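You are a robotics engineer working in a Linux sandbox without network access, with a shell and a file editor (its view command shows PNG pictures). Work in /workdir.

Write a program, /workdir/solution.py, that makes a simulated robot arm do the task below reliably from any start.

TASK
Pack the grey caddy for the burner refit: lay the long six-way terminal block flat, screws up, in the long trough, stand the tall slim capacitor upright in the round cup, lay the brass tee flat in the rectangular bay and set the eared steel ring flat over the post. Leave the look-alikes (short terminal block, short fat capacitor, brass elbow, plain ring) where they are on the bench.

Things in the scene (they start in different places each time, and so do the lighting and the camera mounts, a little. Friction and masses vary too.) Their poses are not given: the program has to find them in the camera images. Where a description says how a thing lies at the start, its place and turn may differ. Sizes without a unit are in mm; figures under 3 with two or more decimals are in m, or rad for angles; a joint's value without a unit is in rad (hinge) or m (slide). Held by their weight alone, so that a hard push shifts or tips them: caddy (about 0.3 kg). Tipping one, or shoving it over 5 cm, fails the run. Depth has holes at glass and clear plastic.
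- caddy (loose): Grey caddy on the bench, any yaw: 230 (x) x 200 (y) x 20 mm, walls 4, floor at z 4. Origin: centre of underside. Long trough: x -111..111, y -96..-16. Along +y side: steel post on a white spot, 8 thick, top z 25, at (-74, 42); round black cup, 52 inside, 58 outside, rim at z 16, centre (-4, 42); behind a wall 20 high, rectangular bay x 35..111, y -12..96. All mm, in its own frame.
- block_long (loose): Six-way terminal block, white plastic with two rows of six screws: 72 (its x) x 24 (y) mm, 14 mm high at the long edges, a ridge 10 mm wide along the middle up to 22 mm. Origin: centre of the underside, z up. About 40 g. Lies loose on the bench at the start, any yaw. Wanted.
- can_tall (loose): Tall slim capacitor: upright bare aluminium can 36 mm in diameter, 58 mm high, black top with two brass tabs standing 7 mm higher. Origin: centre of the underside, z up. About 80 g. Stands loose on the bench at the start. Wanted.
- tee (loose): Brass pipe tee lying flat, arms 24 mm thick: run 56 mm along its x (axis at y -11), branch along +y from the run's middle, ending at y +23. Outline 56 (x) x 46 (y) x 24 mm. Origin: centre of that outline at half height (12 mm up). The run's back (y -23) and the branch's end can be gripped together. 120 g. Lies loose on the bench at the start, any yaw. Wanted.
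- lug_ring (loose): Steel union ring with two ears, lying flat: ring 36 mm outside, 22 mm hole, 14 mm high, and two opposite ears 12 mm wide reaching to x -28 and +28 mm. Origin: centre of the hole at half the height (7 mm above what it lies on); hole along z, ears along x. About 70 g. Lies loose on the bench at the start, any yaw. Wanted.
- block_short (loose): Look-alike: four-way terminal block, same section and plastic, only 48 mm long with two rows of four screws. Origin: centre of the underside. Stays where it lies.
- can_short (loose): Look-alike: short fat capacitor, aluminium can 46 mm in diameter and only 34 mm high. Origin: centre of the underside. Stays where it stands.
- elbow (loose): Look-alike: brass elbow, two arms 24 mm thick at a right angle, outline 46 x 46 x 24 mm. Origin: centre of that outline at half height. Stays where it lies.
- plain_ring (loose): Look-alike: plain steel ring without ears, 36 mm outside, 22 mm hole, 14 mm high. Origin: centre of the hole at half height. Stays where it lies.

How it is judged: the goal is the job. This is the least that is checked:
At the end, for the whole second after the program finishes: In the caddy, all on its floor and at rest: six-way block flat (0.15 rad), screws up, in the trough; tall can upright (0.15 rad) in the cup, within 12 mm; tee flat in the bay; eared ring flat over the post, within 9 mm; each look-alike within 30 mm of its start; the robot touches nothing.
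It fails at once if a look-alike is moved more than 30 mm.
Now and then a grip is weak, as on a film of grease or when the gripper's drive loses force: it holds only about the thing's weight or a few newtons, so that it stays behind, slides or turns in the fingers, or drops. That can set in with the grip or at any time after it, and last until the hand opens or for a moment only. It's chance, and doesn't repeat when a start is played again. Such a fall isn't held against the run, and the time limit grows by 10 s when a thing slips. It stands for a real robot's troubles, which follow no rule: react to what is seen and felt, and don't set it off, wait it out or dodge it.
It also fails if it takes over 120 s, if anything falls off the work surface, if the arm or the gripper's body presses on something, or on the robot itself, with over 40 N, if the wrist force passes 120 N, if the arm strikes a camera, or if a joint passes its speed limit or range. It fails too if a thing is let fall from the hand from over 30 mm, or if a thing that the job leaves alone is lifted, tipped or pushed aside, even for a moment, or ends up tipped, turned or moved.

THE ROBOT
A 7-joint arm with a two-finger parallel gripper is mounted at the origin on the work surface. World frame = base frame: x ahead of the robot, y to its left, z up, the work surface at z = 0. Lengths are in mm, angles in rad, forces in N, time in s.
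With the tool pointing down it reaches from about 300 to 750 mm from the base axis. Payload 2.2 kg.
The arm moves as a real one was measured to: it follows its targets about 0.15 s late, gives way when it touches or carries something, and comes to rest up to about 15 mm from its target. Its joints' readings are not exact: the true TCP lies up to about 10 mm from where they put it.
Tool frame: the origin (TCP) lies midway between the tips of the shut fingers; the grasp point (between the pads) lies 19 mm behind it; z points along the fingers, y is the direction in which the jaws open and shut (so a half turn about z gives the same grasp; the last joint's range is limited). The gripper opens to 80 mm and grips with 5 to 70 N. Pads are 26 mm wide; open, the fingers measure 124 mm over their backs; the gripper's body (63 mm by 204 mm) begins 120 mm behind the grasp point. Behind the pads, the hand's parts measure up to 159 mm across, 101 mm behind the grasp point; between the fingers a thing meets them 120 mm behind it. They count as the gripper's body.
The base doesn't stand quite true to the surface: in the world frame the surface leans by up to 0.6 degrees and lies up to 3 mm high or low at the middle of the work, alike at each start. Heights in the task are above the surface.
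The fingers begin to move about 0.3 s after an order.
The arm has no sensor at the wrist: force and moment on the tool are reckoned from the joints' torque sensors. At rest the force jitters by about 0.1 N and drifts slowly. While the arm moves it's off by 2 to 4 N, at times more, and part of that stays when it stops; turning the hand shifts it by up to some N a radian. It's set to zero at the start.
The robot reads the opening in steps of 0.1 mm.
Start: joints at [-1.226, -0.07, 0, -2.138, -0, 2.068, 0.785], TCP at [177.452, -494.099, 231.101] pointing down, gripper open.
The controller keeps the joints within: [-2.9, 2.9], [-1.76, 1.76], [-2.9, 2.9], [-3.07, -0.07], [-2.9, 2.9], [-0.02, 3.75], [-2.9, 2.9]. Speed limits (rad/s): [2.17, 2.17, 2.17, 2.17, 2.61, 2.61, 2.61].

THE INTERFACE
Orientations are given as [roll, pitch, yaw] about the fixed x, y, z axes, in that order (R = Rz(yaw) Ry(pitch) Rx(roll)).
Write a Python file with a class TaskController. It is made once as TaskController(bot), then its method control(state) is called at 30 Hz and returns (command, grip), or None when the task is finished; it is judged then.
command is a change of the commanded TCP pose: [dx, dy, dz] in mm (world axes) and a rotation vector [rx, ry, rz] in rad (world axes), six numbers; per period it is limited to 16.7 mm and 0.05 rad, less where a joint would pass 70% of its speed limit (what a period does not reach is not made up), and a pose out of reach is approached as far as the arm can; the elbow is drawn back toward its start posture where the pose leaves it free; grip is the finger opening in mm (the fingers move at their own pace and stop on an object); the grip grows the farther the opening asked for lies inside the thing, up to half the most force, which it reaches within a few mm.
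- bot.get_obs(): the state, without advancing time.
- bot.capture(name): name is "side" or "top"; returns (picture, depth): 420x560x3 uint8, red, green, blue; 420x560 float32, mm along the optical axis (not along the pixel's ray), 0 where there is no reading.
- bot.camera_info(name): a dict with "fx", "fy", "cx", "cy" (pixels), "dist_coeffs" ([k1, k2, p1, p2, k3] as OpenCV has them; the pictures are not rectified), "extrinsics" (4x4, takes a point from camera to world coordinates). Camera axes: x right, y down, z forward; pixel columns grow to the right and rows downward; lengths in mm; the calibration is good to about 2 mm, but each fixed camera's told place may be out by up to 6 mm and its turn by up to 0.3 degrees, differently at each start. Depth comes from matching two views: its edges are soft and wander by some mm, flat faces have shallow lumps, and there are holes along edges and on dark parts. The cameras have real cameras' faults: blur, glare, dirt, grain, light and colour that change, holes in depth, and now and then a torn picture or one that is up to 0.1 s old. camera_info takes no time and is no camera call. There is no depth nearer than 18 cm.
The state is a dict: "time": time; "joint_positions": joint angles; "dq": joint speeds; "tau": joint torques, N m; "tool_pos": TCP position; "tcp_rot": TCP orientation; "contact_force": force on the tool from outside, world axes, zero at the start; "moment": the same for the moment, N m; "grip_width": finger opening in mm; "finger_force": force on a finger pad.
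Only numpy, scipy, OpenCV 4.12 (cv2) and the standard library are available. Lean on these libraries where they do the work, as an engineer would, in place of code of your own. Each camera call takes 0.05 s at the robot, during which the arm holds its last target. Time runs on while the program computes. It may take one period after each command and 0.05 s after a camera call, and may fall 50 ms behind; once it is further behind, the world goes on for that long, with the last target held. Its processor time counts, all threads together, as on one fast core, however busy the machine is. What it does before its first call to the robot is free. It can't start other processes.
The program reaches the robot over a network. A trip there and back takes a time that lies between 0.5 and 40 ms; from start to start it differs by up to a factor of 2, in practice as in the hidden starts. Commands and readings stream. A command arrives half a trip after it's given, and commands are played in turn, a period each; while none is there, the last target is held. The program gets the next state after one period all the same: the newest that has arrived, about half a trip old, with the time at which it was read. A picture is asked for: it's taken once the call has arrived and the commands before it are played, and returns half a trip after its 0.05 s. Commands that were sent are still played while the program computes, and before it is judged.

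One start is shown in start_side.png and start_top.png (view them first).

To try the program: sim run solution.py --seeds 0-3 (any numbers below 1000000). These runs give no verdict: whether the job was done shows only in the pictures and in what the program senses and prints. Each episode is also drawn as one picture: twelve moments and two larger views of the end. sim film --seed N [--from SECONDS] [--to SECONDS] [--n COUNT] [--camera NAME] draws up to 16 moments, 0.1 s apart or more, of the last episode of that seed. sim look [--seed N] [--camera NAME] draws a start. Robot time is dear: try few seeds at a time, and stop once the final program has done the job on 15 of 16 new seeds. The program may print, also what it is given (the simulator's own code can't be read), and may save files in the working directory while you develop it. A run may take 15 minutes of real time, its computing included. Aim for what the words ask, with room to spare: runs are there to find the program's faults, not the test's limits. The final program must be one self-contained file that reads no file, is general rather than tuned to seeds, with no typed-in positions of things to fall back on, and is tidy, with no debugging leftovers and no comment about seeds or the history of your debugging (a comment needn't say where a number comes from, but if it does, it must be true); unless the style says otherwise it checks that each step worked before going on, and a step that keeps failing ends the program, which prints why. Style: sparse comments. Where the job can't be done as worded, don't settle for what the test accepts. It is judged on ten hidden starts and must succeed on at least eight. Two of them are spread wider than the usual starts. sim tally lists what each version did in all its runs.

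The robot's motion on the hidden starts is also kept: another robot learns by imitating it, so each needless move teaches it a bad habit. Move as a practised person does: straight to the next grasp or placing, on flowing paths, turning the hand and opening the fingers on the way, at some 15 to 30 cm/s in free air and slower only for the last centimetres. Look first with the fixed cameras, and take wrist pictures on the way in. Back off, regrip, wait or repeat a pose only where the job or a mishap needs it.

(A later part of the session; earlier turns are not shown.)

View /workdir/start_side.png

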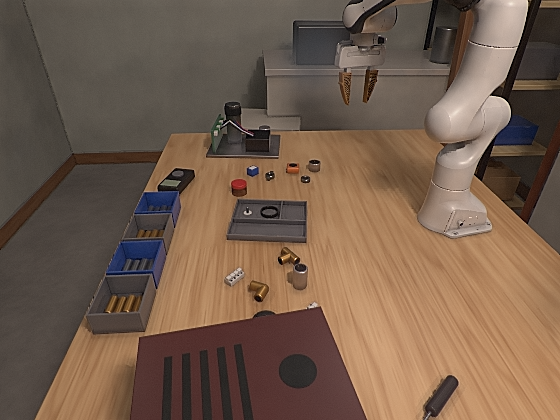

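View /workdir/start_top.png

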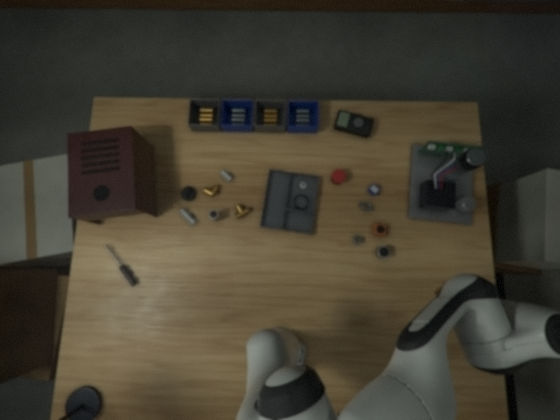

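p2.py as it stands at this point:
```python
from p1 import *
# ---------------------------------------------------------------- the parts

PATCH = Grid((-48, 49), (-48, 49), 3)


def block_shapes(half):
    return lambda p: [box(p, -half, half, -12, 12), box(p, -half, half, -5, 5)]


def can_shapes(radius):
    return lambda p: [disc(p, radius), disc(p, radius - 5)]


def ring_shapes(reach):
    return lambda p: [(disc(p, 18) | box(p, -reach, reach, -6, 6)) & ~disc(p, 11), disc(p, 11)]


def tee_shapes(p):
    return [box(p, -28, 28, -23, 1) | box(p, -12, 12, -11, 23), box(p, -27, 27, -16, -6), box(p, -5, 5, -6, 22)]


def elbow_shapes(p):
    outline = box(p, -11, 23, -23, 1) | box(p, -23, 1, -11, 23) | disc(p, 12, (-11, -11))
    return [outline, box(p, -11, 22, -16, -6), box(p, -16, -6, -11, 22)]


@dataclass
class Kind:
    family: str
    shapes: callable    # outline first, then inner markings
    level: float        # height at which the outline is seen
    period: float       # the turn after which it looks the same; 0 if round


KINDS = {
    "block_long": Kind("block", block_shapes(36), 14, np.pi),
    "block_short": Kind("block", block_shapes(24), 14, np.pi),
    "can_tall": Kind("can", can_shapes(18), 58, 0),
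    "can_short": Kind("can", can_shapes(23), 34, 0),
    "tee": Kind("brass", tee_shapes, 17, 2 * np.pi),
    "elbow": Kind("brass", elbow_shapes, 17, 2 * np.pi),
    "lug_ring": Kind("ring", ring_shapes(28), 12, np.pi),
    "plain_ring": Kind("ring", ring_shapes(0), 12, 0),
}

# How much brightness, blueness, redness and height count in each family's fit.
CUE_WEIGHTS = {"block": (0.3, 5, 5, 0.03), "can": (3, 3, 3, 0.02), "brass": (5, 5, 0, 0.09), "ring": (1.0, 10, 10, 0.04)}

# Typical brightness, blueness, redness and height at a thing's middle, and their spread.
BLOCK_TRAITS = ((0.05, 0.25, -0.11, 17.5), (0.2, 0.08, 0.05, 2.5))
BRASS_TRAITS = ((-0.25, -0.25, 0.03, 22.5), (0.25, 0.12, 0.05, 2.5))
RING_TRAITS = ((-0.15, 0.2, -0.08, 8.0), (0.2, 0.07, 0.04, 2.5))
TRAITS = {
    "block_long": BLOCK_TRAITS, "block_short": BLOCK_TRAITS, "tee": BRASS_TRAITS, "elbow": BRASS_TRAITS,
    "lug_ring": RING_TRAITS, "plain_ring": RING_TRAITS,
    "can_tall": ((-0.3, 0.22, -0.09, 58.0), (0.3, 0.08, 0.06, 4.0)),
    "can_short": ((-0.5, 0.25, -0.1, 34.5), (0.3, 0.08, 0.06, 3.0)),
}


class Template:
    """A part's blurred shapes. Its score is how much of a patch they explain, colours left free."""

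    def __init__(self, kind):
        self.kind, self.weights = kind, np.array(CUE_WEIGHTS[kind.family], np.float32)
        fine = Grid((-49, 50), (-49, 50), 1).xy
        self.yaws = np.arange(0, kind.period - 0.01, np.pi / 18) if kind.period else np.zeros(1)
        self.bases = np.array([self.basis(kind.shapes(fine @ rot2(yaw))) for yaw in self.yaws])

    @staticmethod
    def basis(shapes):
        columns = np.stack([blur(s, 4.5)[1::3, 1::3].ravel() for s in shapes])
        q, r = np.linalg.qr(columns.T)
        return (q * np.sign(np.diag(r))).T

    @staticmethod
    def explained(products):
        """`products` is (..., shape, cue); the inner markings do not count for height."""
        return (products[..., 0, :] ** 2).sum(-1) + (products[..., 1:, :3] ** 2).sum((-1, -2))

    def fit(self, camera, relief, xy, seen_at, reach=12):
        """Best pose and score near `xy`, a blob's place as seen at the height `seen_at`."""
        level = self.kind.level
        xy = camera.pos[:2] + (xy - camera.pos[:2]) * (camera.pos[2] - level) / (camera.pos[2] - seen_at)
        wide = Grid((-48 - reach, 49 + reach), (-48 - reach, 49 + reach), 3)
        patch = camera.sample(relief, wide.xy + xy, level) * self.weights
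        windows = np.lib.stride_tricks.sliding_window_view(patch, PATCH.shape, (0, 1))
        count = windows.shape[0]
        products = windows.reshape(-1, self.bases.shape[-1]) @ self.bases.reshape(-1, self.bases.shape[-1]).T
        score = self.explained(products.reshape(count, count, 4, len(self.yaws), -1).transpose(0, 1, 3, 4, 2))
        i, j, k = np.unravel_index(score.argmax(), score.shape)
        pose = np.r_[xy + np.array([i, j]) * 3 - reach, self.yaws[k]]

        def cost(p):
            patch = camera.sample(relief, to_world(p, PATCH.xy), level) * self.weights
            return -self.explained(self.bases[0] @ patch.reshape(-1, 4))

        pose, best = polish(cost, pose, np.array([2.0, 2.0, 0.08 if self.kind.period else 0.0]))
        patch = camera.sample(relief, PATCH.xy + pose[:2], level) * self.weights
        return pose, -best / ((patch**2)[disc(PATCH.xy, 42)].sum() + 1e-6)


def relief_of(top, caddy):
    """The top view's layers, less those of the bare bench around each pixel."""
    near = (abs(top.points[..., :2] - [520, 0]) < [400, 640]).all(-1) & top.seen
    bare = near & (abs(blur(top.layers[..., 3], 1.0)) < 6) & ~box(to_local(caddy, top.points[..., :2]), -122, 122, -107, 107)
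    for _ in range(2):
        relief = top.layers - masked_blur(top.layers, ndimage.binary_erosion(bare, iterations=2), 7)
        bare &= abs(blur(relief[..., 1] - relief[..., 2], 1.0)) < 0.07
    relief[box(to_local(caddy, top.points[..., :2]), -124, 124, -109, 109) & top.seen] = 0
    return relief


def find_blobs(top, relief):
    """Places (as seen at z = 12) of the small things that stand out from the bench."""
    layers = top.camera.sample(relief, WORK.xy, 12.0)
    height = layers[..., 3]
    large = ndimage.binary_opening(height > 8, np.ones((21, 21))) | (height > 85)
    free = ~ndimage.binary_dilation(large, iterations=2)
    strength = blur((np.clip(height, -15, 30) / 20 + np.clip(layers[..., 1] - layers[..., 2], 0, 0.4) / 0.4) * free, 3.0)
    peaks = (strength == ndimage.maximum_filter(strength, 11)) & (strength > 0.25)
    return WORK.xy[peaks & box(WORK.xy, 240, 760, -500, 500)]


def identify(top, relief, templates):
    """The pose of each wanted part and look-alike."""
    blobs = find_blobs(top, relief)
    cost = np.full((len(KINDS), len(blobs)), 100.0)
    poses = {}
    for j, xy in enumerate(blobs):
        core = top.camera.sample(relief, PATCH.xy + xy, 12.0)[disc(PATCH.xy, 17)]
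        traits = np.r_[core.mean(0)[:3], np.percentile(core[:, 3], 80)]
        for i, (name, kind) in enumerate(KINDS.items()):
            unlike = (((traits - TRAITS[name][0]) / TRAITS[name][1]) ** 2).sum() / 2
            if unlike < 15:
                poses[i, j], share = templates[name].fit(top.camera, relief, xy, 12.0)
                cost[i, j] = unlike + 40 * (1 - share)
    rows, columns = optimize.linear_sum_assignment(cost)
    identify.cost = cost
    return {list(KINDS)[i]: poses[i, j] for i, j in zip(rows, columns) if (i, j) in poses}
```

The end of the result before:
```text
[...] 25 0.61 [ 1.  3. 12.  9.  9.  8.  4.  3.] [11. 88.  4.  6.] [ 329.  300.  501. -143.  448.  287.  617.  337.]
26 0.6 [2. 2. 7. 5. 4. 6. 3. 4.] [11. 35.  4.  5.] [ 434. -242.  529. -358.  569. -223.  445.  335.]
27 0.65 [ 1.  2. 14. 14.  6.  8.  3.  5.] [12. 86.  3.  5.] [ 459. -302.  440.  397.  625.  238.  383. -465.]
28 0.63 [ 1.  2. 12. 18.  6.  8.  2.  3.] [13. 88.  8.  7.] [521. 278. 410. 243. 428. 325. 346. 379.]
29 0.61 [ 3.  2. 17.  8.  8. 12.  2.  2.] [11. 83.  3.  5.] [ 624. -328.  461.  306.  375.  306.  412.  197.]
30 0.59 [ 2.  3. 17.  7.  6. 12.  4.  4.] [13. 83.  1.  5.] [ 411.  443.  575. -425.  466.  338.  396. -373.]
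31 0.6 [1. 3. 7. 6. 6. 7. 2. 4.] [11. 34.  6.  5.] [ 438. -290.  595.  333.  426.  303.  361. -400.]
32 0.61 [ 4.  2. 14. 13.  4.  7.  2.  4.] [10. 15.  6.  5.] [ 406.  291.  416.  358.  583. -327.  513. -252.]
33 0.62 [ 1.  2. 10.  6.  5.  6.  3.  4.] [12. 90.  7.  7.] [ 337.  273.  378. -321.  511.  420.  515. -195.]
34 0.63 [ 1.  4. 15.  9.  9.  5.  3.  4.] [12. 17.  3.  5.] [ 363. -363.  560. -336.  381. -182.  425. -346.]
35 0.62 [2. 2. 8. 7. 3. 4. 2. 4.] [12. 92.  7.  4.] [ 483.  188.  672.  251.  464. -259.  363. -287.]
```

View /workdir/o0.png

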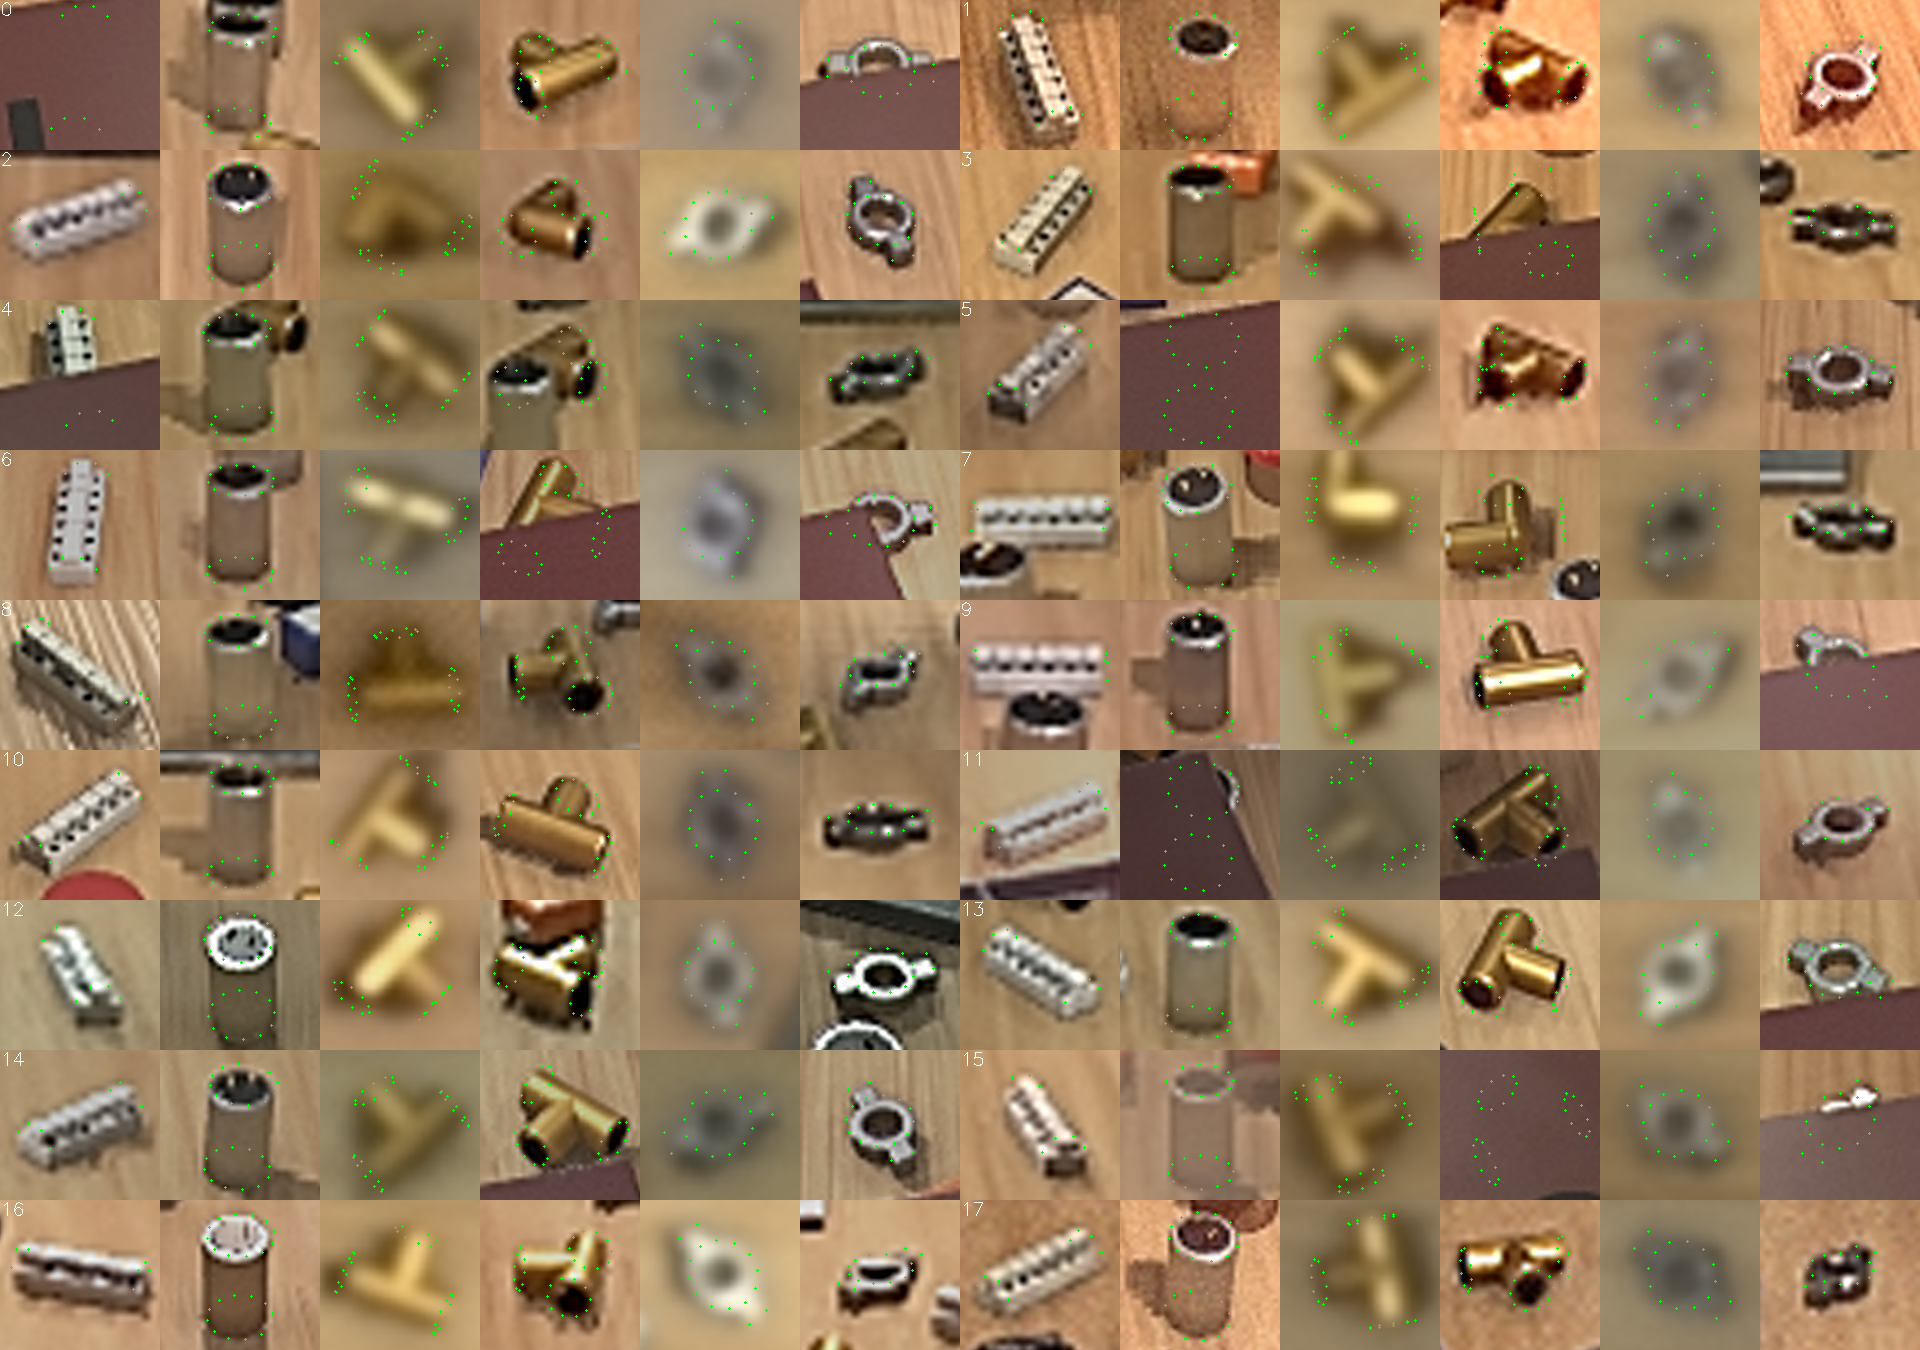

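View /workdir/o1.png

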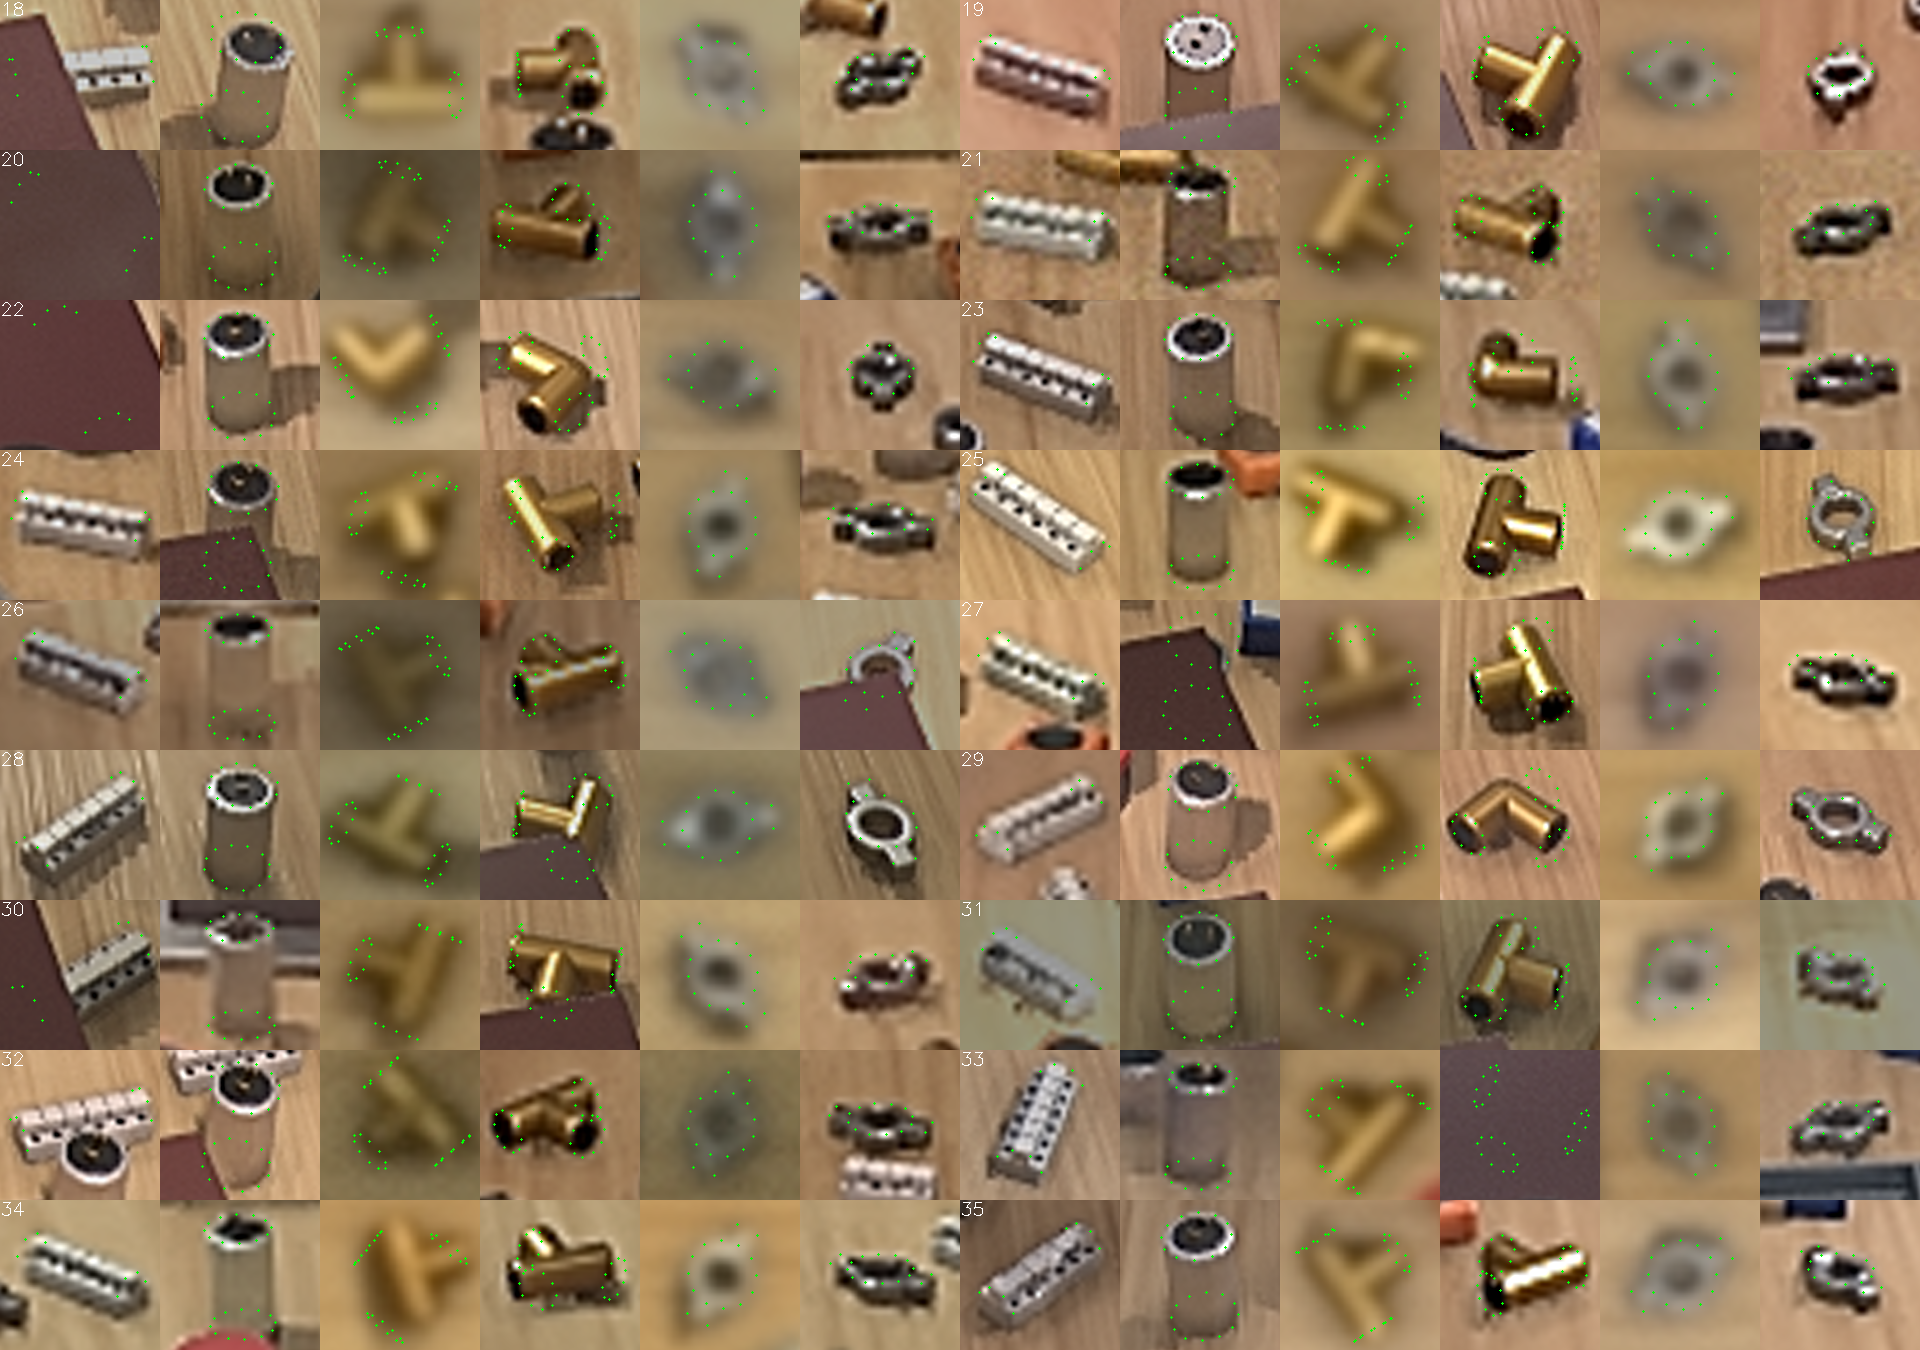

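```bash
cd /workdir; export OMP_NUM_THREADS=1 OPENBLAS_NUM_THREADS=1; python3 - <<'E'
s=open('p2.py').read()
a=s.index('class Template');b=s.index('def relief_of')
s=s[:a]+'''def detail(image, step):
    """Drops the slow changes of brightness, which are mostly shadows."""
    return image - blur(image, 7 / step)


class Template:
    """A part's blurred shapes. Its score is how much of a patch they explain, colours left free."""

    def __init__(self, kind):
        self.kind, self.weights = kind, np.array(CUE_WEIGHTS[kind.family], np.float32)
        fine = Grid((-49, 50), (-49, 50), 1).xy
        self.yaws = np.arange(0, kind.period - 0.01, np.pi / 18) if kind.period else np.zeros(1)
        self.bases = np.array([self.basis(kind.shapes(fine @ rot2(yaw))) for yaw in self.yaws])
        self.floor = np.full(self.bases.shape[1], -np.inf)
        self.floor[-1] = 0
        if kind.family == "brass":
            self.floor[:2] = 0

    def basis(self, shapes):
        soft = [blur(s, 4.5)[1::3, 1::3] for s in shapes]
        shining = soft[1:] if self.kind.family == "brass" else soft
        rows = []
        for cue, images in enumerate([[detail(s, 3) for s in shining], soft, soft, soft[:1]]):
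            q, r = np.linalg.qr(np.stack([image.ravel() for image in images], 1))
            rows += [np.outer(column, np.arange(4) == cue).ravel() for column in (q * np.sign(np.diag(r))).T]
        return np.array(rows, np.float32)

    def explained(self, products):
        return (np.maximum(products, self.floor) ** 2).sum(-1)

    def fit(self, camera, relief, xy, seen_at, reach=12):
        """Best pose near `xy`, a blob's place as seen at height `seen_at`, and the share it explains."""
        level = self.kind.level
        xy = camera.pos[:2] + (xy - camera.pos[:2]) * (camera.pos[2] - level) / (camera.pos[2] - seen_at)

        def patch_at(points):
            patch = camera.sample(relief, points, level) * self.weights
            patch[..., 0] = detail(patch[..., 0], 3)
            return patch

        wide = patch_at(Grid((-48 - reach, 49 + reach), (-48 - reach, 49 + reach), 3).xy + xy)
        windows = np.lib.stride_tricks.sliding_window_view(wide, PATCH.shape + (4,))
        count, size = windows.shape[0], self.bases.shape[-1]
        products = windows.reshape(-1, size) @ self.bases.reshape(-1, size).T
        score = self.explained(products.reshape(count, count, len(self.yaws), -1))
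        i, j, k = np.unravel_index(score.argmax(), score.shape)
        pose, cost = polish(lambda p: -self.explained(self.bases[0] @ patch_at(to_world(p, PATCH.xy)).ravel()),
                            np.r_[xy + np.array([i, j]) * 3 - reach, self.yaws[k]],
                            np.array([2.0, 2.0, 0.08 if self.kind.period else 0.0]))
        return pose, -cost / ((patch_at(PATCH.xy + pose[:2]) ** 2)[disc(PATCH.xy, 42)].sum() + 1e-6)


'''+s[b:]
s=s.replace('"block": (0.3, 5, 5, 0.03), "can": (3, 3, 3, 0.02), "brass": (5, 5, 0, 0.09), "ring": (1.0, 10, 10, 0.04)','"block": (1, 5, 5, 0.03), "can": (8, 3, 3, 0.02), "brass": (14, 3, 0, 0.09), "ring": (4, 10, 10, 0.04)')
s=s.replace('box(p, -27, 27, -16, -6), box(p, -5, 5, -6, 22)','box(p, -28, 28, -16, -6), box(p, -5, 5, -6, 23)')
open('p2.py','w').write(s)
E
python3 t4.py 0 36 | cut -c1-70
```

View /workdir/o0.png

View /workdir/o1.png

```text
0 0.99 [ 4.  3.  6.  6.  8. 15.  5.  5.] [11. 40.  6.  6.] [ 597.  405
1 0.71 [ 2.  3.  5.  7. 18. 14.  4.  4.] [10. 95.  3.  7.] [ 502.  296
2 0.59 [ 4.  3. 11.  8. 15. 18.  4.  8.] [11. 89.  5.  7.] [ 583. -395
3 0.82 [ 1.  2.  6.  7. 14. 17.  4.  7.] [11. 94.  8.  6.] [ 412.  199
4 0.9 [ 2.  2. 10. 13. 11. 20.  4.  6.] [12. 90. 10.  3.] [ 535.  353.
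5 0.85 [ 2.  2.  7.  6. 17. 14.  3. 11.] [13. 23.  5.  4.] [ 557. -181
6 0.97 [ 2.  3.  7.  8.  8. 12.  4.  5.] [11. 93. 14.  5.] [ 571.  255
7 0.63 [ 3.  2.  9.  8. 20. 11.  4.  7.] [13. 91.  7.  6.] [ 596. -326
8 0.73 [ 2.  2.  7. 10. 18. 23.  3.  5.] [13. 93.  6.  6.] [ 358.  264
9 0.84 [ 1.  3.  7.  8. 16. 12.  6.  5.] [11. 93.  6.  5.] [ 411. -320
10 0.62 [ 2.  3. 11.  7. 13. 17.  4.  9.] [11. 89.  5.  3.] [ 557.  16
11 0.97 [ 6.  3.  5.  6.  8. 12.  4.  7.] [ 9. 95.  1.  5.] [ 450. -23
12 0.83 [ 1.  2.  7.  6. 13. 15.  3.  4.] [14. 93.  9.  7.] [ 287. -30
13 0.75 [ 2.  3.  6.  8. 12. 10.  6.  4.] [12. 94.  7.  7.] [ 507. -22
14 0.88 [ 1.  2.  7.  8. 13. 15.  3.  3.] [12. 93.  5.  7.] [ 356. -24
15 1.12 [ 1.  2.  8.  6. 10. 11.  3.  5.] [14. 92. 11.  8.] [ 354. -28
16 0.83 [ 1.  4.  9.  8. 11. 12.  4.  6.] [11. 20.  9.  5.] [ 398. -33
17 0.85 [ 2.  3. 10.  8. 10. 10.  3.  7.] [12. 90. 13.  5.] [ 583. -33
18 0.78 [ 2.  3. 11.  6. 10. 12.  4.  8.] [11. 89.  9.  5.] [ 426.  38
19 0.67 [ 1.  2.  7.  7. 13. 11.  3.  3.] [13. 93. 10.  5.] [ 332. -36
20 0.66 [ 3.  3.  5.  5. 10. 10.  3.  4.] [10. 95.  9.  7.] [ 475.  41
21 0.84 [ 3.  2.  6.  6. 13. 11.  4.  8.] [14. 94.  8.  5.] [ 660. -28
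22 0.71 [ 1.  2.  8.  6. 15. 12.  5.  4.] [12. 92.  7.  7.] [ 464.  41
23 0.68 [ 2.  1.  8.  7. 11. 14.  3.  3.] [15. 92. 11.  6.] [ 501.  12
24 1.15 [ 1.  3.  7.  7. 10. 10.  3.  3.] [13. 93.  7.  7.] [ 503. -19
25 0.85 [ 1.  3.  7.  9. 18. 15.  4.  4.] [11. 93.  7.  6.] [ 329.  30
26 0.7 [ 2.  2.  6.  8.  9. 13.  3.  5.] [11. 39.  8.  5.] [ 434. -242
27 0.74 [ 1.  2.  9.  7. 10. 14.  4.  6.] [12. 91.  7.  5.] [ 459. -30
28 0.65 [ 1.  2. 10.  6. 18. 13.  3.  3.] [13. 90.  5.  8.] [521. 279.
29 0.61 [ 3.  2.  8.  7. 14. 12.  3.  2.] [11. 92.  9.  5.] [ 624. -32
30 0.86 [ 2.  2.  7.  7. 15. 14.  4.  4.] [13. 93.  7.  4.] [ 411.  44
31 0.71 [ 1.  3.  6.  7. 10.  8.  3.  4.] [11. 35.  8.  5.] [ 438. -29
32 0.93 [ 4.  2.  8.  7. 13. 10.  3.  5.] [10. 26. 10.  5.] [ 405.  29
33 0.93 [ 1.  2.  8.  6. 15. 11.  3.  4.] [12. 92.  6.  7.] [ 337.  27
34 0.8 [ 1.  4.  7.  6. 15. 16.  3.  4.] [12. 28.  9.  5.] [ 363. -363
35 0.95 [ 2.  2.  7.  6. 13. 11.  3.  5.] [12. 93.  8.  4.] [ 483.  18
```

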